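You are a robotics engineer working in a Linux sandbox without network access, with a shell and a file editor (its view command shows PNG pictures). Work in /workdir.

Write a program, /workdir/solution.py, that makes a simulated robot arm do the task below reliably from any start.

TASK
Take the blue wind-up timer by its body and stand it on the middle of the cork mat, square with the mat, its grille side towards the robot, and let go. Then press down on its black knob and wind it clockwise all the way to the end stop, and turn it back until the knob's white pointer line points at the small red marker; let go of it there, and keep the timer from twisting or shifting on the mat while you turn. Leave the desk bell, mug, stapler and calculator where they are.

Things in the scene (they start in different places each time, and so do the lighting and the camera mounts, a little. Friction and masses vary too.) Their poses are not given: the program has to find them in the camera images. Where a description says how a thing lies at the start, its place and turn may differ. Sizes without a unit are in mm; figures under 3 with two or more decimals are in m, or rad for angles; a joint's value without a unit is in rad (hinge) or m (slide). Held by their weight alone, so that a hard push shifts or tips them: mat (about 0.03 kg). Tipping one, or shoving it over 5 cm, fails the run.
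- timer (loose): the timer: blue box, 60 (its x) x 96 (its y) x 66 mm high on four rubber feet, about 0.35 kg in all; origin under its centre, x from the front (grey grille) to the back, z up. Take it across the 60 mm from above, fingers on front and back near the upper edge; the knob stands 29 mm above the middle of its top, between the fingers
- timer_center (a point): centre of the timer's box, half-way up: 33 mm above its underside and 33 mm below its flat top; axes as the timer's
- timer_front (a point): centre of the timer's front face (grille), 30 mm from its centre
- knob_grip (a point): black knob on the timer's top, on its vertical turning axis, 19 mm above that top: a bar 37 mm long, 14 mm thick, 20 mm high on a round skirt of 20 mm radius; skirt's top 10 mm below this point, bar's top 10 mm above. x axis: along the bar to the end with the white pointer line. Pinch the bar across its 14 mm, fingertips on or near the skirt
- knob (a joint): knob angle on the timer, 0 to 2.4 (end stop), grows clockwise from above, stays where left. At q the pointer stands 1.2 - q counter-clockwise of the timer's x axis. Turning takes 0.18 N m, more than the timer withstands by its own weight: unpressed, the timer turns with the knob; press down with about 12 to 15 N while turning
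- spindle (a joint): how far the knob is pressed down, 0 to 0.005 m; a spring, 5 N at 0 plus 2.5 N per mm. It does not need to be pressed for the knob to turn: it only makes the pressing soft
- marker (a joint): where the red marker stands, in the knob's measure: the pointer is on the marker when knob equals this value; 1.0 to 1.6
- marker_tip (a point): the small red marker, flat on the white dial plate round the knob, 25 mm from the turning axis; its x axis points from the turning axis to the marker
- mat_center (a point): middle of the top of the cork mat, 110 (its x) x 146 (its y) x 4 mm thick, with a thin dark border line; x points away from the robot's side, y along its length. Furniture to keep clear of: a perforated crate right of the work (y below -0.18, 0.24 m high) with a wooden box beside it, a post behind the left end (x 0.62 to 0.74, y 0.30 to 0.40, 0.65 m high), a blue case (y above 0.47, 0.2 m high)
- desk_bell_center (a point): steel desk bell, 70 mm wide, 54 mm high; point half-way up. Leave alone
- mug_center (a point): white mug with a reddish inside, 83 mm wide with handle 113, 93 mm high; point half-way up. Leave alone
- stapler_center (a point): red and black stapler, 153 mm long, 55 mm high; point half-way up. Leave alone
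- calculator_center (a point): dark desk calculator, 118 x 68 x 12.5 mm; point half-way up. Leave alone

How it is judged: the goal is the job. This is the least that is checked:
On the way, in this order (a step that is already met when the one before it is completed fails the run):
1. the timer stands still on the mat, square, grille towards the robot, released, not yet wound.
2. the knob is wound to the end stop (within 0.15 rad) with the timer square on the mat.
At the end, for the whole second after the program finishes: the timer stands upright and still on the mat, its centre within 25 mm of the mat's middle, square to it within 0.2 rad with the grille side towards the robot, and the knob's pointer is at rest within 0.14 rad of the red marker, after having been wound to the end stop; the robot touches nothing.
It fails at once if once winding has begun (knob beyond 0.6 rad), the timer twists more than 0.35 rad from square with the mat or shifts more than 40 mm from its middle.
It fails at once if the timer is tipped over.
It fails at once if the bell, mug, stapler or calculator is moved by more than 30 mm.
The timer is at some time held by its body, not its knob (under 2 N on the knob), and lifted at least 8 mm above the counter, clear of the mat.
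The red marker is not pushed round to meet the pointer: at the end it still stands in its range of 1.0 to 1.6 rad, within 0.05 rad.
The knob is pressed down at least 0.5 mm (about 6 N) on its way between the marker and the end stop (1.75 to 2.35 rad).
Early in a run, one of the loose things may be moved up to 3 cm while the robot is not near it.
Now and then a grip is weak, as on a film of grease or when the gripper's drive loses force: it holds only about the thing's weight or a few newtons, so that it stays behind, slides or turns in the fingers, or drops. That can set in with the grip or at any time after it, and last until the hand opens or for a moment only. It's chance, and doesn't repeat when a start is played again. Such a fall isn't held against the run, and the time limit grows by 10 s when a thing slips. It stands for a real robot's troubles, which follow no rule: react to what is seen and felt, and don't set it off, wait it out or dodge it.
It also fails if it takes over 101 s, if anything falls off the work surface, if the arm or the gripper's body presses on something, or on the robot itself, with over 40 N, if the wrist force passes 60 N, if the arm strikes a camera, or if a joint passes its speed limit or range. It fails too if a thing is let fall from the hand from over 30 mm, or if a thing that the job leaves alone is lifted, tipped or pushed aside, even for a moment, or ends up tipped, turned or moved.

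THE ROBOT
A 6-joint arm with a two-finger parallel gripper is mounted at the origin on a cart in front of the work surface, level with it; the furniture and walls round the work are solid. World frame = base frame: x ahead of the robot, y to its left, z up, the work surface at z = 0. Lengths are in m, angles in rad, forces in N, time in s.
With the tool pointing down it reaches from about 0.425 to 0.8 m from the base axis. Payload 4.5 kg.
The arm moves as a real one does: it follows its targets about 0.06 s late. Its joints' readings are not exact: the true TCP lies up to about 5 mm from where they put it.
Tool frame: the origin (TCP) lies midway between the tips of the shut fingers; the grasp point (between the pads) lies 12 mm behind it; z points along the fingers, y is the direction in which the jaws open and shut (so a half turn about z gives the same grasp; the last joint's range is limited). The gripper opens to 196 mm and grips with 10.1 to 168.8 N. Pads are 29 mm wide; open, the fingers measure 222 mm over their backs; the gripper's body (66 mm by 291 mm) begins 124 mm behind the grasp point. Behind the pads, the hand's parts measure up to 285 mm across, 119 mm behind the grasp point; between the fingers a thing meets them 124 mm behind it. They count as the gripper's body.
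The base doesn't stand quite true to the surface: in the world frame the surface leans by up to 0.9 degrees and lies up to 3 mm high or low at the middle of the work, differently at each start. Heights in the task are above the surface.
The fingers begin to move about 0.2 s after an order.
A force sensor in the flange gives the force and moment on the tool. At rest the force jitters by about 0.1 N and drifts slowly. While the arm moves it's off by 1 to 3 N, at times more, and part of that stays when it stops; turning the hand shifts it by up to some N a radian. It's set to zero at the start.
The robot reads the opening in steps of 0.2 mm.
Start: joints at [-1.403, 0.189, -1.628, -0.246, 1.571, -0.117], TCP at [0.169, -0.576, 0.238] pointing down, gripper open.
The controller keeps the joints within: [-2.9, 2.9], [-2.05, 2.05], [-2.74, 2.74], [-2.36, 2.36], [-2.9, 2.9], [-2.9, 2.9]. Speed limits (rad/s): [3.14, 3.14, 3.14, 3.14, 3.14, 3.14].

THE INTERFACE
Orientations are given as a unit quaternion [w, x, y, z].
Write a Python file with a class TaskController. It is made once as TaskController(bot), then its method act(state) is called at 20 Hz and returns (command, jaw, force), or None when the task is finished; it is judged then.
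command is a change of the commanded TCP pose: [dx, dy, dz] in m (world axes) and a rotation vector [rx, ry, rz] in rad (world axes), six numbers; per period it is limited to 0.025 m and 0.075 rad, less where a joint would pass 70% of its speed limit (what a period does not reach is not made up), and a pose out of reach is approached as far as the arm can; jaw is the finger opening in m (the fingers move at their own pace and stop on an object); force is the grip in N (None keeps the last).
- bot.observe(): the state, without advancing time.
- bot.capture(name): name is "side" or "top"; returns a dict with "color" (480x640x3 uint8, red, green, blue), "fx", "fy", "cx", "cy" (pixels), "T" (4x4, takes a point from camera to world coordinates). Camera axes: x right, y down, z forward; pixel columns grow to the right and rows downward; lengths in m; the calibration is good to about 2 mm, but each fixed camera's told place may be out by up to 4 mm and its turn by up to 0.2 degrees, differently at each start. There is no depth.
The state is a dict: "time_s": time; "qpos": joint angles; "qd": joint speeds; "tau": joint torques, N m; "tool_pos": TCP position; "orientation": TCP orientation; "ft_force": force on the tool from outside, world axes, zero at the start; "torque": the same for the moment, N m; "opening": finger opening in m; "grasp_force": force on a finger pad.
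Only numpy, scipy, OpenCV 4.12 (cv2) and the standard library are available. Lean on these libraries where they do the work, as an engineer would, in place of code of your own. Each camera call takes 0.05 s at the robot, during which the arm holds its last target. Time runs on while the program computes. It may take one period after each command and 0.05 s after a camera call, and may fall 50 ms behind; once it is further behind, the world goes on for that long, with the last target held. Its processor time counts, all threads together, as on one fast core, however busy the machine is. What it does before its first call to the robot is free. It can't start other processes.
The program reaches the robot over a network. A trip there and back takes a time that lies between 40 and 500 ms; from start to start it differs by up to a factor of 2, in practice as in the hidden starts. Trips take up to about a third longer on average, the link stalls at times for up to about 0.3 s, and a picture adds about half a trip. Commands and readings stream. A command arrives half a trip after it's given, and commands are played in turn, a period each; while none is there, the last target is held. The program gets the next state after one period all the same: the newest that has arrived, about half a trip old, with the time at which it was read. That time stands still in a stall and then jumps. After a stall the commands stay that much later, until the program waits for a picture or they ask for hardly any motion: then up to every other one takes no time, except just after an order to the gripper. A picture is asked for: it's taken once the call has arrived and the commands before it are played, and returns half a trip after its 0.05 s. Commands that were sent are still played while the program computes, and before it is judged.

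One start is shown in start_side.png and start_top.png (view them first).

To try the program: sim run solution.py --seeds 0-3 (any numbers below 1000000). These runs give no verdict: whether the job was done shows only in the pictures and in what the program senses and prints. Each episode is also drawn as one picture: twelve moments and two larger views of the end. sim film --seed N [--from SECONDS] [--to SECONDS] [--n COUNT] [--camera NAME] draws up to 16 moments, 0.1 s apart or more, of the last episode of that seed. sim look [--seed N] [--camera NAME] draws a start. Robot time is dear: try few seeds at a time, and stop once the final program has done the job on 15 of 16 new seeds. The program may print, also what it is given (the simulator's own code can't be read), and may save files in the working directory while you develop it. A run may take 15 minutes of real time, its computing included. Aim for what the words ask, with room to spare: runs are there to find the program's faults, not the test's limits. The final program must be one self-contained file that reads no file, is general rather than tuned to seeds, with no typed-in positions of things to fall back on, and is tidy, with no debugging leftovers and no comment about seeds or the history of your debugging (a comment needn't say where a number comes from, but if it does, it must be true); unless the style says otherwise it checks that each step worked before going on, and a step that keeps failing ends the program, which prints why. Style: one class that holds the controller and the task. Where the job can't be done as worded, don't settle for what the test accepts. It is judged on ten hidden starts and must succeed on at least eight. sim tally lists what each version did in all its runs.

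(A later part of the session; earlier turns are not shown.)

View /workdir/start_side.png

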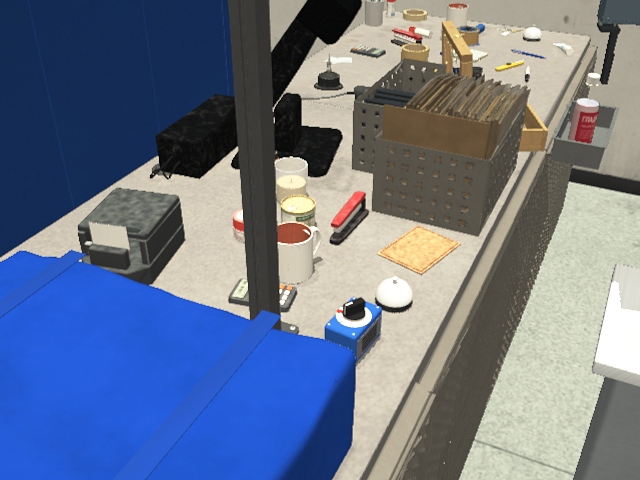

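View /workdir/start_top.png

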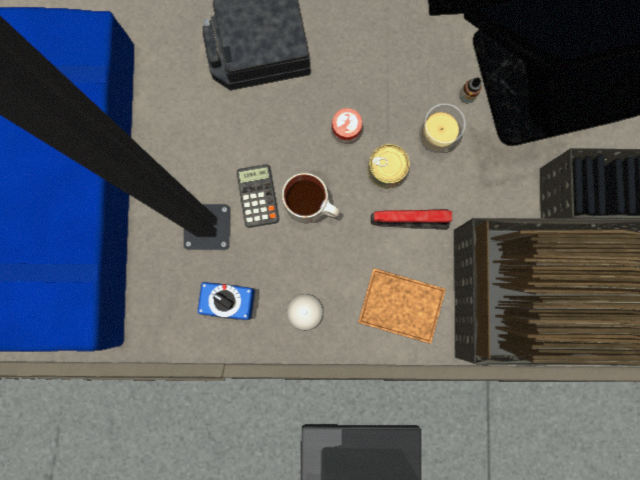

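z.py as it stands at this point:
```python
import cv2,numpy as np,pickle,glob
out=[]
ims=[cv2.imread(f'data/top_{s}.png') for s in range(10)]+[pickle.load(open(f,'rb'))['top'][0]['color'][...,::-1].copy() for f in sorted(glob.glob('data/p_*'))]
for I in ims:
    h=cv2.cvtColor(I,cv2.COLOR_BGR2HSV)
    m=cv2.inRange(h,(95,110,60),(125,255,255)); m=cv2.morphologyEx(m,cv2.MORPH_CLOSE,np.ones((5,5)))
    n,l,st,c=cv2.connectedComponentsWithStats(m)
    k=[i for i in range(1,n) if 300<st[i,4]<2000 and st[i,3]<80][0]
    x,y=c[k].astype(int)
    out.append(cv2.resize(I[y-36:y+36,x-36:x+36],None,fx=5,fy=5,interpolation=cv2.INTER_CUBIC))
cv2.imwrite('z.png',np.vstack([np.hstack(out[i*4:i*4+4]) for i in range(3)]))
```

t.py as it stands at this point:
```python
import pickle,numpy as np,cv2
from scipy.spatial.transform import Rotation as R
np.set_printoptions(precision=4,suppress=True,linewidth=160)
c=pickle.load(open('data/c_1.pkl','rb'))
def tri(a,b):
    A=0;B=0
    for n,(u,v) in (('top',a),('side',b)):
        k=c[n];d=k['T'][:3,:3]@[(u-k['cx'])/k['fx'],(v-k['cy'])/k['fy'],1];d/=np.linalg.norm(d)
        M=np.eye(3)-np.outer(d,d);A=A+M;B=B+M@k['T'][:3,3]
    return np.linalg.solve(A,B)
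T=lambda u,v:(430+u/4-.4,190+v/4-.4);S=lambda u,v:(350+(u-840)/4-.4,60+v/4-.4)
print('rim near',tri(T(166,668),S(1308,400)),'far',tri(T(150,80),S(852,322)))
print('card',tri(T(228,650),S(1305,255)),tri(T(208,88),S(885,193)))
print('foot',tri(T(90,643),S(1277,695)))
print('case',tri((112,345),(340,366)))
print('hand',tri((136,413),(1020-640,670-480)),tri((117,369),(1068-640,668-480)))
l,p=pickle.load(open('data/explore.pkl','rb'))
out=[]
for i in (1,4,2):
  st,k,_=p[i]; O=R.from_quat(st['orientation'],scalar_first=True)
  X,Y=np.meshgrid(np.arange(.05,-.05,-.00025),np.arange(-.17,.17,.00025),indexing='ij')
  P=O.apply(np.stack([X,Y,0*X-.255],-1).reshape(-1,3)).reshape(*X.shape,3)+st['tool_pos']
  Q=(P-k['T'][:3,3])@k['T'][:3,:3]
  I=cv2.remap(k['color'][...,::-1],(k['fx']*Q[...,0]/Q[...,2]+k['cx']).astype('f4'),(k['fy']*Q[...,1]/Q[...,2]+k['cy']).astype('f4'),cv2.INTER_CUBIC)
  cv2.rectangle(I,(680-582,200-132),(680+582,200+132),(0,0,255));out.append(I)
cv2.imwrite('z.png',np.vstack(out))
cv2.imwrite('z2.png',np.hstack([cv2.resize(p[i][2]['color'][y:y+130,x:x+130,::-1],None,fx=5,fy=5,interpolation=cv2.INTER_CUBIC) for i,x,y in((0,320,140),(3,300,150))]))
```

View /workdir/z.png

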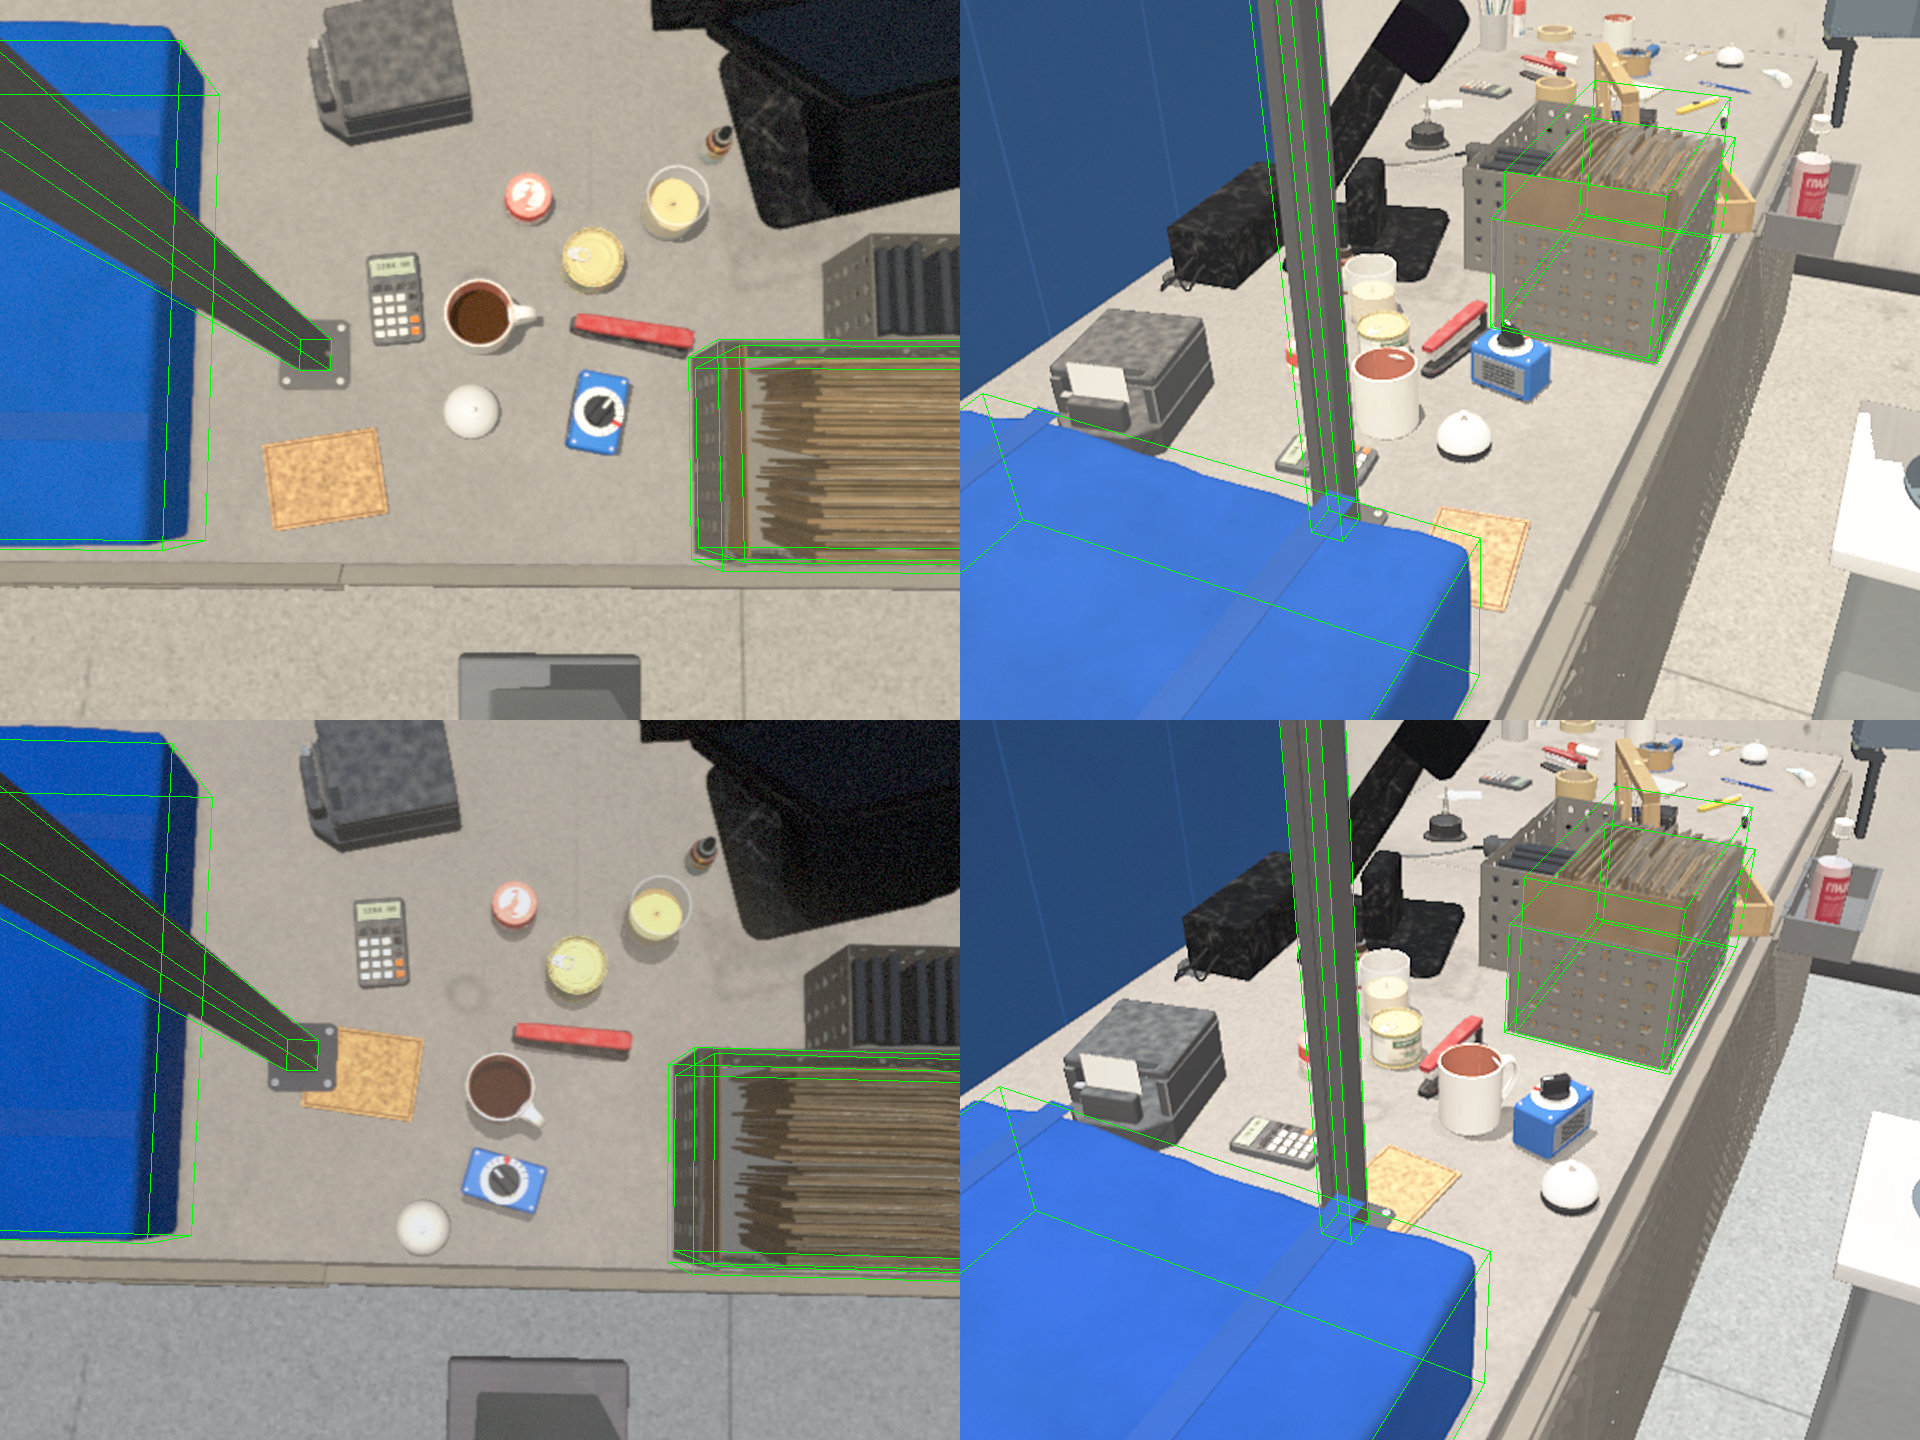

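```bash
cd /workdir; cat > solution.py <<'E'
"""Stand the wind-up timer on the cork mat, wind it to the stop and set it to the red marker.

The program looks, does the next thing that is missing, and looks again. Everything is measured
with the top camera, the hand included, so that the camera's and the arm's errors mostly cancel.

A hand pose is [x, y, z, yaw, pitch, roll] of the TCP. With all angles zero the fingers point down
and the jaws open along y. Pitch leans the hand about the jaw axis and roll leans it towards one
finger; both serve to keep the long gripper body clear of the furniture.
A spot is [x, y, yaw] of a thing on the counter.
"""
from itertools import product
from types import SimpleNamespace

import cv2
import numpy as np
from scipy import ndimage
from scipy.optimize import minimize
from scipy.sparse.csgraph import dijkstra
from scipy.spatial.distance import cdist
from scipy.spatial.transform import Rotation


class TaskController:
    PERIOD = 0.05
    TRIES = 4

    # Things (m, rad); heights on the timer are above its underside.
    TIMER_HALF = np.array([0.030, 0.048])
    SCREWS = np.array(list(product((-0.023, 0.023), (-0.041, 0.041))))
    TIMER_TOP, SKIRT_TOP, BAR_TOP = 0.066, 0.075, 0.095
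    BAR_WIDTH = 0.014
    KNOB_ZERO, KNOB_STOP = 1.2, 2.4
    MAT_HALF = np.array([0.055, 0.073])
    MAT_TOP = 0.004

    # Fixed furniture as it shows in the cameras: lower and upper corners.
    FURNITURE = np.array([
        [[0.656, 0.332, 0.0], [0.697, 0.373, 1.500]],    # post
        [[0.420, -0.600, 0.0], [0.675, -0.128, 0.180]],  # crate
        [[0.435, -0.600, 0.0], [0.660, -0.136, 0.250]],  # cardboard standing in the crate
        [[0.440, 0.495, 0.0], [1.050, 1.000, 0.195]],    # blue case
    ])
    LEAST_GAP, GOOD_GAP = 0.009, 0.020

    # Robot (m); distances on the hand are behind the TCP.
    SHOULDER_HEIGHT, UPPER_ARM, FOREARM, WRIST_LINK = 0.2644, 0.3739, 0.3106, 0.2245
    SIDE_OFFSET, HAND_LENGTH = 0.0701, 0.3176
    JOINT_ROOM = np.array([2.8, 1.95, 2.6, 2.2, 2.8, 2.83])
    BODY_HALF = np.array([0.033, 0.1455])
    BODY_FRONT, BODY_BACK = 0.136, 0.239
    PLATE_HALF = np.array([0.0315, 0.1405])  # white plate on the back of the gripper's body
    PAD_HALF, FINGER_THICKNESS = 0.0145, 0.013

    # Handling (m, N).
    TRAVEL_HEIGHT = 0.14
    BODY_OPENING, KNOB_OPENING = 0.080, 0.034
    BODY_GRIP, KNOB_GRIP, LIGHT_GRIP = 35.0, 25.0, 10.1
    PRESS = 13.5
    PITCHES = (0.0, 0.15, -0.15, 0.3, -0.3, 0.42, -0.42, 0.52, -0.52, 0.6, -0.6, 0.68, -0.68)
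    ROLLS = (0.0, 0.08, -0.08, 0.15, -0.15, 0.22, -0.22, 0.29, -0.29, 0.36, -0.36)

    # The counter as a map of 2 mm cells, rows along x and columns along y.
    CELL = 0.002
    MAP = np.stack(np.mgrid[0.37:0.86:CELL, -0.15:0.51:CELL], axis=-1)

    def __init__(self, bot):
        self.bot = bot
        self.state = None
        self.pose = None             # commanded hand pose, in the camera's measure
        self.offset = np.zeros(3)    # where the camera sees the hand, less where the arm reports it
        self.jaw, self.grip = self.BODY_OPENING, self.BODY_GRIP
        self.timer = self.mat = None
        self.gap_to_things = self.gap_to_mug = None
        self.wound = False
        self.hand_points = self.model_hand()
        self.script = self.run()

    def act(self, state):
        self.state = state
        try:
            return next(self.script), self.jaw, self.grip
        except StopIteration:
            self.say("done")
        except RuntimeError as reason:
            self.say(f"giving up: {reason}")
        return None

    def say(self, text):
        print(f"{self.state['time_s']:5.1f} s  {text}")

    # ------------------------------------------------------------------ the task

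    def run(self):
        yield from self.leave_home()
        self.survey()
        transfers = strokes = 0
        while True:
            if not self.on_mat():
                transfers += 1
                if transfers > self.TRIES + 1:
                    raise RuntimeError("the timer could not be stood square on the mat")
                yield from self.transfer()
            elif not self.wound or abs(self.timer.knob - self.timer.marker) > 0.07:
                strokes += 1
                if strokes > self.TRIES + 3:
                    raise RuntimeError("the knob could not be wound and set to the marker")
                yield from self.stroke()
            else:
                return
            yield from self.inspect(self.pose[3:])

    def on_mat(self):
        """Whether the timer is centred and square; once it is being wound, small drift may stay."""
        shift, twist = (0.015, 0.12) if self.timer.knob > 0.6 else (0.008, 0.06)
        error = self.timer.spot - self.mat
        return np.linalg.norm(error[:2]) < shift and abs(self.wrap(error[2])) < twist

    def leave_home(self):
        """Swing over the crate to the counter's edge, where the arm hides nothing."""
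        heading = self.measured_rotation().apply([1, 0, 0])
        self.pose = np.r_[self.state["tool_pos"], np.arctan2(heading[1], heading[0]), 0, 0]
        yield from self.move([0.33, -0.36, 0.36, -0.7, 0, 0])
        yield from self.move([0.38, 0.15, 0.22, 0, 0, 0])
        yield from self.settle()

    def survey(self):
        """Find the mat, the timer and what else stands on the counter."""
        for _ in range(self.TRIES):
            view = self.capture()
            self.mat = self.find_mat(view)
            self.timer = None if self.mat is None else self.find_timer(view)
            if self.timer is not None:
                self.map_things(view)
                return
        raise RuntimeError("the mat is not in sight" if self.mat is None
                           else "no upright timer is in sight")

    def inspect(self, angles):
        """Step aside just far enough to see the timer, and measure it and the mat afresh."""
        yield from self.travel(self.viewpoint(angles))
        yield from self.settle()
        view = self.capture(frames=2)
        timer = self.find_timer(view)
        if timer is None or not self.in_sight(self.pose[None], timer.spot, view)[0]:
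            yield from self.travel(np.array([0.38, 0.15, 0.22, 0, 0, 0]))
            yield from self.settle()
            self.survey()
        else:
            mat = self.find_mat(view)
            self.timer, self.mat = timer, self.mat if mat is None else mat
        error = self.timer.spot - self.mat
        self.say(f"timer {1000 * np.linalg.norm(error[:2]):.1f} mm and {self.wrap(error[2]):+.3f} rad "
                 f"from the mat's middle, knob {self.timer.knob:.2f}, marker {self.timer.marker:.2f}")

    def transfer(self):
        """Take the timer by its body and stand it on the mat, or ready for a better grasp."""
        pick, _ = self.plan_transfer()
        yield from self.inspect(pick[3:])
        pick, place = self.plan_transfer()
        self.jaw, self.grip = self.BODY_OPENING + 0.02 * abs(pick[5]), self.BODY_GRIP
        yield from self.aim_above(pick)
        if (yield from self.take(pick)) and (yield from self.carry(pick, place)):
            yield from self.set_down(place)
        yield from self.set_jaw(self.BODY_OPENING, self.BODY_GRIP)
        self.timer.spot[:2] = self.pose[:2]
        yield from self.move(self.at_height(self.pose, self.TRAVEL_HEIGHT))

    def take(self, pick):
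        """Straddle the timer's body and grip it."""
        over_top = self.TIMER_TOP + self.PAD_HALF * abs(pick[4]) + 0.06 * abs(pick[5]) + 0.014
        yield from self.move(self.at_height(pick, over_top), speed=0.15)
        if (yield from self.lower(pick[2], limit=8.0, lead=0.008)):
            self.say("a finger met something beside the timer")
            return False
        yield from self.set_jaw(0.05, self.LIGHT_GRIP)
        yield from self.set_jaw(0.05, self.BODY_GRIP)
        if not self.holding():
            self.say("the grip on the timer is not sound")
        return self.holding()

    def holding(self):
        return (abs(self.state["opening"] - 2 * self.TIMER_HALF[0]) < 0.006
                and self.state["grasp_force"] > 0.4 * self.BODY_GRIP)

    def carry(self, pick, place):
        """Lift the timer and bring it over its place, no higher than the things on the way demand."""
        for pose in self.plan_carry(pick, place):
            if not (yield from self.move(pose, speed=0.25, proceed=self.holding)):
                self.say("the timer slipped")
                return False
        return True

    def set_down(self, place):
        """Lower the timer until the surface takes its weight."""
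        yield from self.aim(self.pose.copy())
        yield from self.move(self.at_height(place, place[2] + 0.022), speed=0.12)
        if not (yield from self.lower(place[2] - 0.012, limit=5.0)):
            self.say("the timer was not felt to touch down")

    def stroke(self):
        """Pinch the knob, press it and turn it as far as one grasp allows."""
        lean, goals = self.plan_stroke()
        knob = self.timer.knob
        start = self.knob_pose(knob, *lean)
        self.jaw, self.grip = self.KNOB_OPENING, self.KNOB_GRIP
        yield from self.aim_above(start)
        if (yield from self.press_knob(start)):
            for goal in goals:
                if not (yield from self.turn_knob(goal, lean)):
                    self.say("the knob slipped in the fingers")
                    break
        yield from self.set_jaw(self.KNOB_OPENING - 0.008, self.KNOB_GRIP)
        yield from self.move(self.at_height(self.pose, self.TRAVEL_HEIGHT), speed=0.12)

    def press_knob(self, start):
        """Stand the fingertips on the skirt, load the spindle's spring and pinch the bar."""
        width = self.pinch_width(start[5])
        yield from self.move(self.at_height(start, start[2] + 0.028), speed=0.12)
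        if (yield from self.lower(start[2] + 0.011, limit=4.0, lead=0.005)):
            self.say("a finger landed on the knob's bar")
            return False
        yield from self.set_jaw(width + 0.007, self.LIGHT_GRIP)
        unloaded = yield from self.weigh()
        if not (yield from self.lower(start[2] - 0.014, limit=5.0)):
            self.say("the knob's skirt was not felt")
            return False
        for _ in range(self.TRIES):
            lack = self.PRESS - ((yield from self.weigh()) - unloaded)
            if abs(lack) < 0.8:
                break
            yield from self.move(self.at_height(self.pose, self.pose[2] - min(lack, 8.0) / 2500))
        else:
            self.say("the pressing force did not settle")
            return False
        yield from self.set_jaw(0.0, self.LIGHT_GRIP)
        if abs(self.state["opening"] - width) > 0.005:
            self.say("the knob's bar is not between the fingers")
            return False
        yield from self.set_jaw(self.state["opening"] - 0.0005 if start[5] else 0.0, self.KNOB_GRIP)
        return True

    def turn_knob(self, goal, lean):
        """Turn the pressed knob to the goal; the last bit before the end stop goes by feel."""
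        def pinched():
            return abs(self.state["opening"] - width) < 0.003

        def pose_at(knob):
            return self.at_height(self.knob_pose(knob, *lean), self.pose[2])

        width = self.state["opening"]
        start = self.timer.spot[2] + self.KNOB_ZERO - self.pose[3]
        end = min(goal, self.KNOB_STOP - 0.08)
        arc = [pose_at(knob) for knob in np.linspace(start, end, 20)]
        if not (yield from self.follow(arc, turn_rate=1.0, proceed=pinched)):
            return False
        yield from self.settle()
        if goal >= self.KNOB_STOP:
            running = self.state["torque"][2]
            for knob in np.arange(end, self.KNOB_STOP + 0.08, 0.005):
                if self.state["torque"][2] - running > 0.1:
                    break
                yield self.step_to(pose_at(knob))
            yield from self.settle()
            self.wound = pinched()
        return pinched()

    # ------------------------------------------------------------------ motion

    def measured_rotation(self):
        return Rotation.from_quat(np.roll(self.state["orientation"], -1))

    def lag(self):
        """How far the measured TCP is behind the commanded one."""
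        return self.pose[:3] - self.offset - self.state["tool_pos"]

    def step_to(self, pose):
        turn = self.rotation(pose) * self.rotation(self.pose).inv()
        command = np.r_[pose[:3] - self.pose[:3], turn.as_rotvec()]
        self.pose = np.array(pose, float)
        return command

    def pause(self, seconds):
        until = self.state["time_s"] + seconds
        while self.state["time_s"] < until:
            yield np.zeros(6)

    def settle(self):
        """Wait until the commands have been played and the arm is at rest."""
        yield from self.pause(0.2)
        for _ in range(30):
            turn = (self.rotation(self.pose) * self.measured_rotation().inv()).magnitude()
            if (np.abs(self.state["qd"]).max() < 0.012 and turn < 0.015
                    and np.linalg.norm(self.lag()) < 0.004):
                return
            yield np.zeros(6)

    def weigh(self):
        """Mean upward force on the tool at rest."""
        yield from self.settle()
        forces = []
        for _ in range(4):
            yield np.zeros(6)
            forces.append(self.state["ft_force"][2])
        return np.mean(forces)

    def set_jaw(self, opening, force):
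        """Order the fingers and wait until they have stopped."""
        self.jaw, self.grip = opening, force
        yield from self.pause(0.45)
        for _ in range(15):
            before = self.state["opening"]
            yield from self.pause(0.1)
            if abs(self.state["opening"] - before) < 0.0004:
                return

    def follow(self, poses, speed=0.4, turn_rate=1.3, proceed=lambda: True):
        """Ease through evenly spaced poses within the arm's limits; False if told not to proceed."""
        poses = np.asarray(poses, float)
        spans = len(poses) - 1
        steps = np.diff(poses, axis=0) * spans
        length = np.linalg.norm(steps[:, :3], axis=1).max()
        turn = np.linalg.norm(steps[:, 3:], axis=1).max()
        swing = np.abs(np.diff(self.arm_shape(poses)[0], axis=0)).max() * spans
        duration = max(np.pi / 2 * max(length / speed, turn / turn_rate, swing / 1.7),
                       np.sqrt(3 * length), np.sqrt(swing), 0.1)
        count = int(np.ceil(duration / self.PERIOD))
        recent = self.state["ft_force"]
        for phase in np.linspace(0, np.pi, count + 1)[1:]:
            if not proceed():
                return False
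            recent = 0.9 * recent + 0.1 * self.state["ft_force"]
            if np.linalg.norm(self.state["ft_force"] - recent) > 25:
                raise RuntimeError("the hand ran into something")
            index = spans * (1 - np.cos(phase)) / 2
            yield self.step_to(np.array([np.interp(index, range(spans + 1), v) for v in poses.T]))
        return True

    def move(self, goal, **options):
        return (yield from self.follow(np.linspace(self.pose, goal, 12), **options))

    def travel(self, goal):
        for pose in self.route(self.pose, goal)[1:]:
            yield from self.move(pose)

    def lower(self, floor, limit, lead=0.0025):
        """Go down to the floor height; True if the force rose by the limit first.

        The command never leads the measured height by more than `lead`, which bounds the overshoot
        whatever the network's delay.
        """
        unloaded = yield from self.weigh()
        rest = self.lag()[2]
        while self.pose[2] > floor:
            if self.state["ft_force"][2] - unloaded > limit:
                yield self.step_to(self.at_height(self.pose, self.pose[2] + 0.7 * (rest - self.lag()[2])))
                return True
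            step = np.clip(lead - (rest - self.lag()[2]), 0.00005, lead / 4)
            yield self.step_to(self.at_height(self.pose, max(self.pose[2] - step, floor)))
        return (yield from self.weigh()) - unloaded > limit

    def aim_above(self, goal):
        above = self.at_height(goal, self.TRAVEL_HEIGHT)
        yield from self.travel(above)
        yield from self.aim(above)

    def aim(self, goal):
        """Measure where the hand really is and move it on to the goal."""
        yield from self.settle()
        offset = self.find_hand(self.capture())
        if offset is not None:
            self.offset = offset
        self.pose[:2] -= self.lag()[:2]
        yield from self.move(goal)

    # ------------------------------------------------------------------ geometry

    @staticmethod
    def wrap(angle):
        return (angle + np.pi) % (2 * np.pi) - np.pi

    @staticmethod
    def at_height(pose, z):
        return np.r_[pose[:2], z, pose[3:]]

    @staticmethod
    def rotation(pose):
        angles = np.asarray(pose)[..., [3, 5, 4]]
        return Rotation.from_euler("ZXY", angles) * Rotation.from_rotvec([np.pi, 0, 0])

    @staticmethod
    def put(points, spot):
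        """Points given in a spot's own axes, in the world."""
        c, s = np.cos(spot[2]), np.sin(spot[2])
        return np.asarray(points) @ [[c, s], [-s, c]] + spot[:2]

    @staticmethod
    def outline(half, spacing, grow=0.0, extent=1.0):
        """Points along the sides of a centred rectangle, the sides pushed outwards by `grow`."""
        along_x, along_y = (extent * np.linspace(-h, h, int(2 * h / spacing) + 2) for h in half)
        return np.array([(x, side * (half[1] + grow)) for side in (-1, 1) for x in along_x]
                        + [(side * (half[0] + grow), y) for side in (-1, 1) for y in along_y])

    def model_hand(self):
        """Points on the edges of the gripper's body and half-open fingers, in the tool frame."""
        rim = self.outline(self.BODY_HALF, 0.015)
        signs = np.array(list(product((-1, 1), repeat=2)))
        fingers = signs * [self.PAD_HALF, self.BODY_OPENING / 2 + self.FINGER_THICKNESS]
        layers = [(rim, self.BODY_FRONT), (rim, self.BODY_BACK)]
        layers += [(signs * self.BODY_HALF, back)
                   for back in np.linspace(self.BODY_FRONT, self.BODY_BACK, 8)[1:-1]]
        body = np.array([(x, y, -back) for points, back in layers for x, y in points])
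        fingers = np.array([(x, y, -back) for x, y in fingers
                            for back in np.linspace(0, self.BODY_FRONT, 5)])
        return body, fingers

    def arm_shape(self, poses):
        """Joint angles for hand poses, and points on the axes of the wrist and forearm."""
        rotation = self.rotation(poses)
        along = rotation.apply([0, 0, 1])
        wrist = poses[:, :3] - self.HAND_LENGTH * along
        radius = np.hypot(wrist[:, 0], wrist[:, 1])
        q1 = np.arctan2(wrist[:, 1], wrist[:, 0]) - np.arcsin(self.SIDE_OFFSET / radius)
        base = Rotation.from_euler("z", q1[:, None])
        dip, twist, spin = (base.inv() * rotation * Rotation.from_rotvec([np.pi, 0, 0])).as_euler("YXZ").T
        out = np.sqrt(radius ** 2 - self.SIDE_OFFSET ** 2) - self.WRIST_LINK * np.cos(dip)
        up = wrist[:, 2] - self.SHOULDER_HEIGHT + self.WRIST_LINK * np.sin(dip)
        a, b = self.UPPER_ARM, self.FOREARM
        bend = np.arccos(np.clip((out ** 2 + up ** 2 - a * a - b * b) / (2 * a * b), -1, 1))
        q2 = np.arctan2(out, up) - np.arctan2(b * np.sin(bend), a + b * np.cos(bend))
        q6 = q1 - poses[:, 3] + self.wrap(poses[:, 3] - q1 - spin)
        joints = np.c_[q1, q2, -bend, dip + np.pi / 2 - q2 - bend, twist + np.pi / 2, q6]
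        side = np.full_like(out, self.SIDE_OFFSET)
        knuckle = base.apply(np.c_[out, side, up + self.SHOULDER_HEIGHT])
        elbow = base.apply(np.c_[a * np.sin(q2), side, a * np.cos(q2) + self.SHOULDER_HEIGHT])
        axes = np.concatenate([np.linspace(wrist + 0.05 * along, wrist - 0.04 * along, 3),
                               np.linspace(wrist, knuckle, 7), np.linspace(knuckle, elbow, 6)])
        return joints, axes.swapaxes(0, 1)

    def hand_shape(self, poses, opening):
        """World points on the hand's edges, one row per pose."""
        body, fingers = self.hand_points
        spread = (opening / 2 + self.FINGER_THICKNESS) / fingers[:, 1].max()
        points = np.vstack([body, fingers * [1, spread, 1]])
        return points @ self.rotation(poses).as_matrix().swapaxes(1, 2) + poses[:, None, :3]

    def gap_to_furniture(self, points):
        """Least distance to the furniture of each row of points."""
        outside = (points - np.clip(points, *box) for box in self.FURNITURE)
        return np.sqrt(np.min([np.einsum("ijk,ijk->ij", d, d).min(axis=1) for d in outside], axis=0))

    def clearance(self, poses, opening=BODY_OPENING):
        """Gap between robot and furniture for each pose; zero where the arm can't take the pose."""
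        poses = np.asarray(poses, float)
        joints, axes = self.arm_shape(poses)
        reachable = (np.abs(joints) < self.JOINT_ROOM).all(axis=1) & (joints[:, 2] < -0.45)
        gap = np.minimum(self.gap_to_furniture(self.hand_shape(poses, opening)),
                         self.gap_to_furniture(axes) - 0.04)
        return np.where(reachable, gap, 0.0)

    def in_sight(self, poses, spot, view, spare=0.0):
        """For each pose, whether the robot leaves the camera a view of a timer at the spot."""
        def gap(points):
            scale = (eye[2] - self.TIMER_TOP) / (eye[2] - points[..., 2:])
            cast = eye[:2] + (points[..., :2] - eye[:2]) * scale
            local = np.abs(self.put(cast - spot[:2], [0, 0, -spot[2]]))
            return np.linalg.norm(np.maximum(local - self.TIMER_HALF, 0), axis=2).min(axis=1)

        eye = view["T"][:3, 3]
        return ((gap(self.hand_shape(poses, self.jaw)) > 0.005 + spare)
                & (gap(self.arm_shape(poses)[1]) > 0.06 + spare))

    def footprints(self, poses):
        """Outline of the held timer on the counter, one row per pose."""
        rim = self.outline(self.TIMER_HALF[::-1], 0.02)
        return np.array([self.put(rim, pose[[0, 1, 3]]) for pose in poses])

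    def floor_under(self, point):
        """Height of what a thing at this point stands on."""
        local = self.put(point[:2] - self.mat[:2], [0, 0, -self.mat[2]])
        return self.MAT_TOP * (np.abs(local) < self.MAT_HALF).all()

    def body_pose(self, centre, yaw, pitch, roll):
        """Grasp of the timer's body; a rolled hand rocks the timer on to two feet as it grips."""
        foot = np.array([0, -0.024 * np.sign(roll), 0])
        tcp = np.array([-0.012 * np.sin(pitch), 0, self.TIMER_TOP - 0.016 - 0.012 * np.cos(pitch)])
        tcp = foot + Rotation.from_rotvec([roll, 0, 0]).apply(tcp - foot)
        return np.r_[self.put(tcp[:2], [*centre[:2], yaw]), tcp[2] + self.floor_under(centre),
                     yaw, pitch, roll]

    def pinch_width(self, roll):
        """Opening at which the fingers, standing on the skirt, meet the bar."""
        slant = np.sin(abs(roll))
        height = self.BAR_TOP - self.SKIRT_TOP - self.FINGER_THICKNESS * slant
        return self.BAR_WIDTH * np.cos(roll) + height * slant

    def knob_pose(self, knob, pitch, roll):
        """Pinch of the bar at a knob angle, with the lowest fingertip corner on the skirt."""
        half = self.pinch_width(roll) / 2
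        aside = np.sign(roll) * (half * np.cos(roll) - self.BAR_WIDTH / 2)
        raised = self.PAD_HALF * np.sin(abs(pitch)) + (half + self.FINGER_THICKNESS) * np.sin(abs(roll))
        x, y, yaw = self.timer.spot + [0, 0, self.KNOB_ZERO - knob]
        return np.array([x - aside * np.sin(yaw), y + aside * np.cos(yaw),
                         self.MAT_TOP + self.SKIRT_TOP + raised, yaw, pitch, roll])

    # ------------------------------------------------------------------ planning

    def grasp_cost(self, pitch, roll, gap):
        """Prefer an upright hand, pitch to roll, and room to spare."""
        tight = np.maximum(self.GOOD_GAP - gap, 0) / (self.GOOD_GAP - self.LEAST_GAP)
        return np.where(gap < self.LEAST_GAP, np.inf, 1 + 2 * pitch ** 2 + 6 * abs(roll) + 2 * tight ** 2)

    def best_grasp(self, start, goal):
        """Cost, pick pose and place pose of the best single grasp that takes one spot to another."""
        def options(spot, side, rolls):
            yaw = self.wrap(spot[2] + side)
            poses = np.array([self.body_pose(spot, y, pitch, roll) for pitch in self.PITCHES
                              for y in (yaw, yaw - np.copysign(2 * np.pi, yaw)) for roll in rolls])
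            costs = self.grasp_cost(poses[:, 4], poses[:, 5], self.clearance(poses))
            return poses.reshape(len(self.PITCHES), -1, 6), costs.reshape(len(self.PITCHES), -1)

        plans = []
        for side in (np.pi / 2, -np.pi / 2):
            picks, pick_costs = options(start, side, self.ROLLS)
            places, place_costs = options(goal, side, [0.0])
            turn = np.abs(picks[:, :, None, 3] - places[:, None, :, 3])
            costs = pick_costs[:, :, None] + place_costs[:, None, :] + 0.15 * turn
            pitch, i, j = np.unravel_index(costs.argmin(), costs.shape)
            plans.append((costs.min(), picks[pitch, i], places[pitch, j]))
        return min(plans, key=lambda plan: plan[0])

    def plan_transfer(self):
        """Pick and place poses; if no grasp suits both ends, first turn the timer where it stands."""
        spot = self.timer.spot
        cost, pick, place = self.best_grasp(spot, self.mat)
        if np.isfinite(cost):
            return pick, place
        for turn in (0.5, -0.5, 1.0, -1.0, 1.6, -1.6, 2.3, -2.3):
            turned = spot + [0, 0, turn]
            if np.isfinite(self.best_grasp(turned, self.mat)[0]):
                cost, pick, place = self.best_grasp(spot, turned)
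                if np.isfinite(cost):
                    return pick, place
        raise RuntimeError("the furniture leaves the hand no room to bring the timer to the mat")

    def plan_stroke(self):
        """Split the turning that is left into the cheapest grasps; the first one's lean and goals."""
        ends = [self.timer.knob] + [self.KNOB_STOP + 0.05] * (not self.wound) + [self.timer.marker]
        knobs = np.concatenate([ends[:1]] + [np.linspace(a, b, int(abs(b - a) / 0.1) + 2)[1:]
                                             for a, b in zip(ends, ends[1:])])
        leans = np.array(list(product(self.PITCHES, self.ROLLS)))
        gaps = np.array([self.clearance([self.knob_pose(k, *lean) for k in knobs], self.KNOB_OPENING)
                         for lean in leans])
        costs = np.full((len(knobs), len(knobs), len(leans)), np.inf)
        for i, knob in enumerate(knobs[:-1]):
            least = np.minimum.accumulate(gaps[:, i:], axis=1)[:, 1:]
            near_stop = 1.65 < knob < self.KNOB_STOP  # the knob should stay pressed here
            costs[i, i + 1:] = self.grasp_cost(*leans.T, least.T) + 2 * near_stop
        total, following = dijkstra(costs.min(axis=2).T, indices=len(knobs) - 1, return_predecessors=True)
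        if not np.isfinite(total[0]):
            raise RuntimeError("the furniture leaves the hand no room to turn the knob")
        last = following[0]
        passes_stop = not self.wound and knobs.argmax() < last
        return leans[costs[0, last].argmin()], [self.KNOB_STOP] * int(passes_stop) + [knobs[last]]

    def plan_carry(self, pick, place):
        """Poses that lift the timer and take it over its place."""
        def gap(distances, poses):
            return min(self.look_up(distances, self.footprints(np.linspace(a, b, 25))).min()
                       for a, b in zip(poses, poses[1:]))

        level = self.body_pose(self.timer.spot, *pick[3:5], 0.0)[2]
        poses = self.route(self.at_height(pick, level + 0.08), self.at_height(place, level + 0.08), True)
        if gap(self.gap_to_mug, poses) < 0.04:
            poses[:, 2] = level + 0.12
        return poses

    def route(self, start, goal, loaded=False):
        """Shortest chain of straight moves round the furniture; moves are checked only when chosen.

        With the timer in hand, passing over other things counts as a detour, in case it drops.
        """
        turns = {tuple(pose[3:] * keep) for pose in (start, goal) for keep in ([1, 1, 1], [1, 0, 0])}
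        places = [start[:2], goal[:2], *product((0.46, 0.53, 0.6, 0.67), (0.05, 0.13, 0.21, 0.3))]
        nodes = np.array([start, goal] + [(*xy, goal[2], *turn) for xy in places for turn in turns])
        lengths = np.hypot(cdist(nodes[:, :3], nodes[:, :3]), 0.25 * cdist(nodes[:, 3:], nodes[:, 3:]))
        costs = lengths + 0.08
        opening = max(self.jaw, self.state["opening"])
        ends = np.minimum(self.clearance(nodes, opening), self.GOOD_GAP)
        cramped = ends < self.GOOD_GAP
        cramped[:2] = False
        costs[cramped] = costs[:, cramped] = np.inf
        checked = set()
        while True:
            total, following = dijkstra(costs.T, indices=1, return_predecessors=True)
            if not np.isfinite(total[0]):
                raise RuntimeError("the hand has no way round the furniture")
            chain = [0]
            while chain[-1] != 1:
                chain.append(following[chain[-1]])
            unchecked = set(zip(chain, chain[1:])) - checked
            if not unchecked:
                return nodes[chain]
            checked |= unchecked
            for a, b in unchecked:
                poses = np.linspace(nodes[a], nodes[b], int(lengths[a, b] / 0.015) + 2)
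                gaps = self.clearance(poses, opening)
                if loaded:
                    prints = self.footprints(poses)
                    gaps = np.minimum(gaps, self.gap_to_furniture(np.insert(prints, 2, 0, axis=2)) + 0.01)
                    over = self.look_up(self.gap_to_things, prints).min(axis=1) < 0.008
                    costs[a, b] += 3 * lengths[a, b] * over.mean()
                if gaps.min() < min(gaps[0], gaps[-1], self.GOOD_GAP) - 0.002:
                    costs[a, b] = np.inf

    def viewpoint(self, angles):
        """A pose near the timer that doesn't hide it, if possible with these hand angles."""
        spot = self.timer.spot
        around = product(np.arange(0, 0.2, 0.025), np.arange(12) * np.pi / 6, (angles, np.zeros(3)))
        poses = np.array([(*self.put([distance, 0], [*spot[:2], bearing]), self.TRAVEL_HEIGHT, *turn)
                          for distance, bearing, turn in around])
        usable = (self.in_sight(poses, spot, self.view, spare=0.012)
                  & (self.clearance(poses) > self.GOOD_GAP) & (poses[:, 0] > 0.38))
        costs = (np.linalg.norm(poses[:, :2] - spot[:2], axis=1)
                 + 0.3 * np.linalg.norm(poses[:, :2] - self.pose[:2], axis=1)
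                 + 0.25 * np.linalg.norm(poses[:, 3:] - angles, axis=1))
        if not usable.any():
            return np.array([0.38, 0.15, 0.22, 0, 0, 0])
        return poses[usable][costs[usable].argmin()]

    # ------------------------------------------------------------------ vision

    def capture(self, frames=1):
        views = [self.bot.capture("top") for _ in range(frames)]
        self.state = self.bot.observe()
        self.view = dict(views[0], color=np.mean([v["color"] for v in views], axis=0, dtype=np.float32))
        return self.view

    @staticmethod
    def sample(view, image, points, z=None):
        """Values of a one-channel image at world points, or at xy points of height z."""
        if z is not None:
            points = np.insert(points, 2, z, axis=-1)
        x, y, depth = np.moveaxis((points - view["T"][:3, 3]) @ view["T"][:3, :3], -1, 0)
        pixels = [view["fy"] * y / depth + view["cy"], view["fx"] * x / depth + view["cx"]]
        return ndimage.map_coordinates(image, pixels, order=1, mode="nearest")

    def look_up(self, grid, points):
        cells = np.moveaxis((points - self.MAP[0, 0]) / self.CELL, -1, 0)
        return ndimage.map_coordinates(grid, cells, order=1, mode="nearest")

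    @staticmethod
    def climb(score, start, steps):
        """The nearest maximum of a score, searched with the given first steps."""
        simplex = np.vstack([start, start + np.diag(steps)])
        options = {"initial_simplex": simplex, "xatol": 1e-4, "fatol": np.inf, "maxfev": 120}
        return minimize(lambda x: -score(x), start, method="Nelder-Mead", options=options).x

    @staticmethod
    def circle(radius, angles=np.arange(36) * np.pi / 18):
        return np.multiply.outer(radius, np.stack([np.cos(angles), np.sin(angles)], axis=-1))

    def find_mat(self, view):
        """The mat's spot, from the edges of its orange; None if too little of them shows."""
        def edges(spot, band):
            inside, outside = self.sample(view, cork, self.put(band, spot), self.MAT_TOP)
            return inside - outside

        red, green, blue = cv2.split(view["color"])
        warmth = (red - blue) / (red + blue + 20)
        counter = np.median(self.sample(view, warmth, self.MAP, 0.0))
        cork = np.clip((warmth - counter - 0.04) / 0.12, 0, 1) * (green > 0.5 * red) * (red > 60)
        flat = self.sample(view, cork, self.MAP, self.MAT_TOP)
        cells = np.stack(np.mgrid[-50:51, -50:51], axis=-1) * self.CELL
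        guesses = []
        for yaw in np.arange(-0.6, 0.61, 0.15):
            beyond = (np.abs(self.put(cells, [0, 0, -yaw])) - self.MAT_HALF).max(axis=-1)
            kernel = np.select([beyond < -0.02, beyond < 0, beyond < 0.01], [0.2, 1, -1])
            match = cv2.filter2D(flat, -1, kernel, borderType=cv2.BORDER_CONSTANT)
            guesses.append((match.max(), *self.MAP.reshape(-1, 2)[match.argmax()], yaw))
        spot = np.array(max(guesses)[1:])
        for reach in (0.004, 0.0015):
            band = np.array([self.outline(self.MAT_HALF, 0.003, grow, 0.92) for grow in (-reach, reach)])
            spot = self.climb(lambda s: edges(s, band).mean(), spot, [reach, reach, 10 * reach])
        band = np.array([self.outline(self.MAT_HALF, 0.003, grow, 0.92) for grow in (-0.003, 0.003)])
        return spot if np.mean(edges(spot, band) > 0.4) > 0.58 else None

    def find_timer(self, view):
        """The timer's spot and its knob and marker angles; None unless its whole top shows."""
        def ring(spot):
            inner, outer = self.sample(view, white, self.put(dial_edge, spot), top)
            return np.mean(inner - outer)

        def screws(spot):
            values = self.sample(view, white, self.put(screw_points, spot), top)
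            return values[:, 0].mean(axis=1) - values[:, 1].mean(axis=1)

        red, green, blue = cv2.split(view["color"])
        white = np.log(red + 20)  # dial, marker and screws are bright in red; body and knob are not
        body = np.float32((blue > 1.4 * red + 10) & (blue > 1.1 * green))

        # Roughly: a bright ring round a dark disc, with blue outside it.
        radius = np.hypot(*np.mgrid[-25:26, -25:26]) * self.CELL
        disc, dial, around = (np.float32((radius >= a) & (radius < b))
                              for a, b in ((0, 0.017), (0.022, 0.029), (0.032, 0.046)))
        flat_white, flat_body = (self.sample(view, image, self.MAP, self.TIMER_TOP) for image in (white, body))
        match = (cv2.filter2D(flat_white, -1, dial / dial.sum() - disc / disc.sum())
                 * cv2.filter2D(flat_body, -1, around / around.sum()))
        centre = self.MAP.reshape(-1, 2)[match.argmax()]
        floor = self.floor_under(centre)
        top = floor + self.TIMER_TOP

        # Exactly: the dial's rim and the four screws. The marker tells back from front.
        redness = np.maximum((red - np.maximum(green, blue)) / (red + 20) - 0.15, 0)
        angles = np.arange(-np.pi, np.pi, 0.02)
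        track = self.circle(np.linspace(0.023, 0.028, 4), angles)
        back = angles[self.sample(view, redness, centre + track, top).mean(axis=0).argmax()]
        dial_edge = self.circle(np.array([0.0285, 0.0315]), np.r_[0.8:2.35:0.1, -2.34:-0.79:0.1])
        screw_points = self.SCREWS[:, None, None] + self.circle(np.array([0.001, 0.0045]))[:, ::3]
        spot = max((np.r_[centre, back + turn] for turn in np.arange(-0.5, 0.7, 0.04)),
                   key=lambda s: screws(s).mean())
        spot = self.climb(lambda s: screws(s).mean() + 0.5 * ring(s), spot, [0.001, 0.001, 0.02])
        spot[2] = self.wrap(spot[2])
        knobs = np.arange(-0.3, 2.7, 0.01)
        track = self.circle(np.linspace(0.023, 0.028, 4), self.KNOB_ZERO - knobs)
        marker = self.sample(view, redness, self.put(track, spot), top + 0.001).mean(axis=0)

        # The pointer: a bright line with dark on both sides, on the bar's top.
        line = np.stack(np.meshgrid(np.linspace(0.006, 0.016, 8), [0, -0.004, 0.004]), axis=-1)
        lines = np.array([self.put(line, spot + [0, 0, self.KNOB_ZERO - knob]) for knob in knobs])
        values = self.sample(view, red, lines, floor + self.BAR_TOP)
        pointer = (values[:, 0] - values[:, 1:].max(axis=1)).mean(axis=1)
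        self.quality = screws(spot).min(), marker.max(), pointer.max()
        if screws(spot).min() < 0.15 or marker.max() < 0.1 or pointer.max() < 20:
            return None
        knob, marker = (np.average(knobs, weights=np.maximum(profile - 0.5 * profile.max(), 0))
                        for profile in (pointer, marker))
        return SimpleNamespace(spot=spot, knob=knob, marker=marker)

    def find_hand(self, view):
        """How far the gripper's white plate is seen from where the arm reports it, or None."""
        def edges(shift, reach):
            inside, outside = self.sample(view, white, bands[reach] + [*shift, 0])
            return np.clip(inside - outside, 0, 0.7)

        white = np.log(view["color"][..., 0] + 20)
        rotation = self.measured_rotation().as_matrix()
        bands = {}
        for reach in (0.002, 0.001):
            band = np.array([self.outline(self.PLATE_HALF, 0.003, grow, 0.95) for grow in (-reach, reach)])
            band = band[:, np.abs(band[0, :, 1]) > 0.07]
            bands[reach] = np.insert(band, 2, -self.BODY_BACK, axis=2) @ rotation.T + self.state["tool_pos"]
        shift = max(product(np.arange(-0.014, 0.0141, 0.002), repeat=2), key=lambda s: edges(s, 0.002).mean())
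        shift = self.climb(lambda s: edges(s, 0.001).mean(), np.array(shift), [0.001, 0.001])
        return np.r_[shift, 0] if np.mean(edges(shift, 0.002) > 0.15) > 0.3 else None

    def map_things(self, view):
        """Distance maps to everything bright or red but the timer and mat, and to the tall mug."""
        red, green, blue = (self.sample(view, image, self.MAP, 0.04) for image in cv2.split(view["color"]))
        things = (blue > 1.3 * np.median(blue)) | (red > 1.7 * green)
        for spot, half in ((self.timer.spot, self.TIMER_HALF), (self.mat, self.MAT_HALF)):
            things &= (np.abs(self.put(self.MAP - spot[:2], [0, 0, -spot[2]])) > half + 0.008).any(axis=-1)
        things[self.MAP[..., 0] < 0.43] = False
        self.gap_to_things = ndimage.distance_transform_edt(~ndimage.binary_opening(things), self.CELL)

        red, green = (self.sample(view, image, self.MAP, 0.08) for image in cv2.split(view["color"])[:2])
        inside = (red / np.median(red) > 1.15 * green / np.median(green)) & (green < 0.65 * np.median(green))
        depth = ndimage.distance_transform_edt(ndimage.binary_closing(inside, iterations=2), self.CELL)
        if depth.max() > 0.024:
            centre = self.MAP.reshape(-1, 2)[depth.argmax()]
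            self.gap_to_mug = np.linalg.norm(self.MAP - centre, axis=-1) - 0.072
        else:
            self.gap_to_mug = np.zeros_like(depth)
E
cat > vt.py <<'E'
import cv2,numpy as np,pickle,time
from solution import TaskController as C
np.set_printoptions(precision=4,suppress=True,linewidth=160)
ref=pickle.load(open('data/c_0.pkl','rb'))['top']
sift=cv2.SIFT_create(); k0,d0=sift.detectAndCompute(cv2.cvtColor(ref['color'],cv2.COLOR_RGB2GRAY),None)
def view(s):
    I=cv2.imread(f'data/top_{s}.png')
    k,d=sift.detectAndCompute(cv2.cvtColor(I,cv2.COLOR_BGR2GRAY),None)
    m=cv2.BFMatcher(crossCheck=True).match(d,d0)
    A,_=cv2.estimateAffinePartial2D(np.array([k[x.queryIdx].pt for x in m]),np.array([k0[x.trainIdx].pt for x in m]))
    return dict(ref,color=cv2.warpAffine(I,A,(640,480),flags=cv2.INTER_CUBIC)[...,::-1].astype('f4'))
c=C(None);res={};out=[];out2=[]
for s in range(80):
    v=view(s);t=time.process_time()
    c.mat=c.find_mat(v);t1=time.process_time()
    if c.mat is None: print(s,'no mat');continue
    c.timer=c.find_timer(v);t2=time.process_time()
    if c.timer is None: print(s,'no timer',c.quality);continue
    c.map_things(v)
    print(s,c.mat,c.timer.spot,'%.2f %.2f'%(c.timer.knob,c.timer.marker),np.round(c.quality,2),'%.2f %.2f'%(t1-t,t2-t1),c.gap_to_mug.max()>0)
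    res[s]=(c.mat,c.timer,c.gap_to_things,c.gap_to_mug)
    G=np.stack(np.mgrid[.04:-.04:-.0005,.055:-.055:-.0005],-1)
    out.append(np.stack([c.sample(v,v['color'][...,i],c.put(G,c.timer.spot),.066) for i in (2,1,0)],-1))
    I=np.stack([c.sample(v,v['color'][...,i],c.MAP,.004) for i in (2,1,0)],-1).astype('u1')
    I[c.gap_to_things==0]=(255,0,255); I[abs(c.gap_to_mug)<.002]=(0,255,255)
    for p in c.put(c.outline(c.MAT_HALF,.005),c.mat): I[tuple(((p-c.MAP[0,0])/c.CELL).round().astype(int))]=(255,0,0)
    out2.append(I[::-1,::-1])
pickle.dump(res,open('data/res.pkl','wb'))
cv2.imwrite('z.png',np.vstack([np.hstack(out2[i*5:i*5+5]) for i in range(5)]))
M=np.mean(out,0);cv2.imwrite('z2.png',cv2.resize(M,None,fx=4,fy=4))
for sx,sy in c.SCREWS:
    w=np.maximum(M[...,2]-110,0)*(np.linalg.norm(G-[sx,sy],axis=-1)<.0045);print((G*w[...,None]).sum((0,1))/w.sum())
l,p=pickle.load(open('data/explore.pkl','rb'))
for st,k,_ in p:
    c.state=st;k=dict(k,color=k['color'].astype('f4'));o=c.find_hand(k);print(o)
    for ax,a in((1,np.arange(.13,.15,.0002)),(0,np.arange(.025,.038,.0002))):
      for sg in(1,-1):
        P=np.zeros((len(a),20,3));P[...,2]=-c.BODY_BACK;P[...,ax]=sg*a[:,None];P[...,1-ax]=np.linspace(-.02,.02,20)+(0 if ax else .1)
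        g=c.sample(k,k['color'][...,0],P@c.measured_rotation().as_matrix().T+st['tool_pos']+o).mean(1);d=np.gradient(g);w=np.maximum(-d+.5*d.min(),0)
        print('   %.4f'%np.average(a,weights=w+1e-9),end='')
    print()
E
OMP_NUM_THREADS=1 python3 vt.py
```

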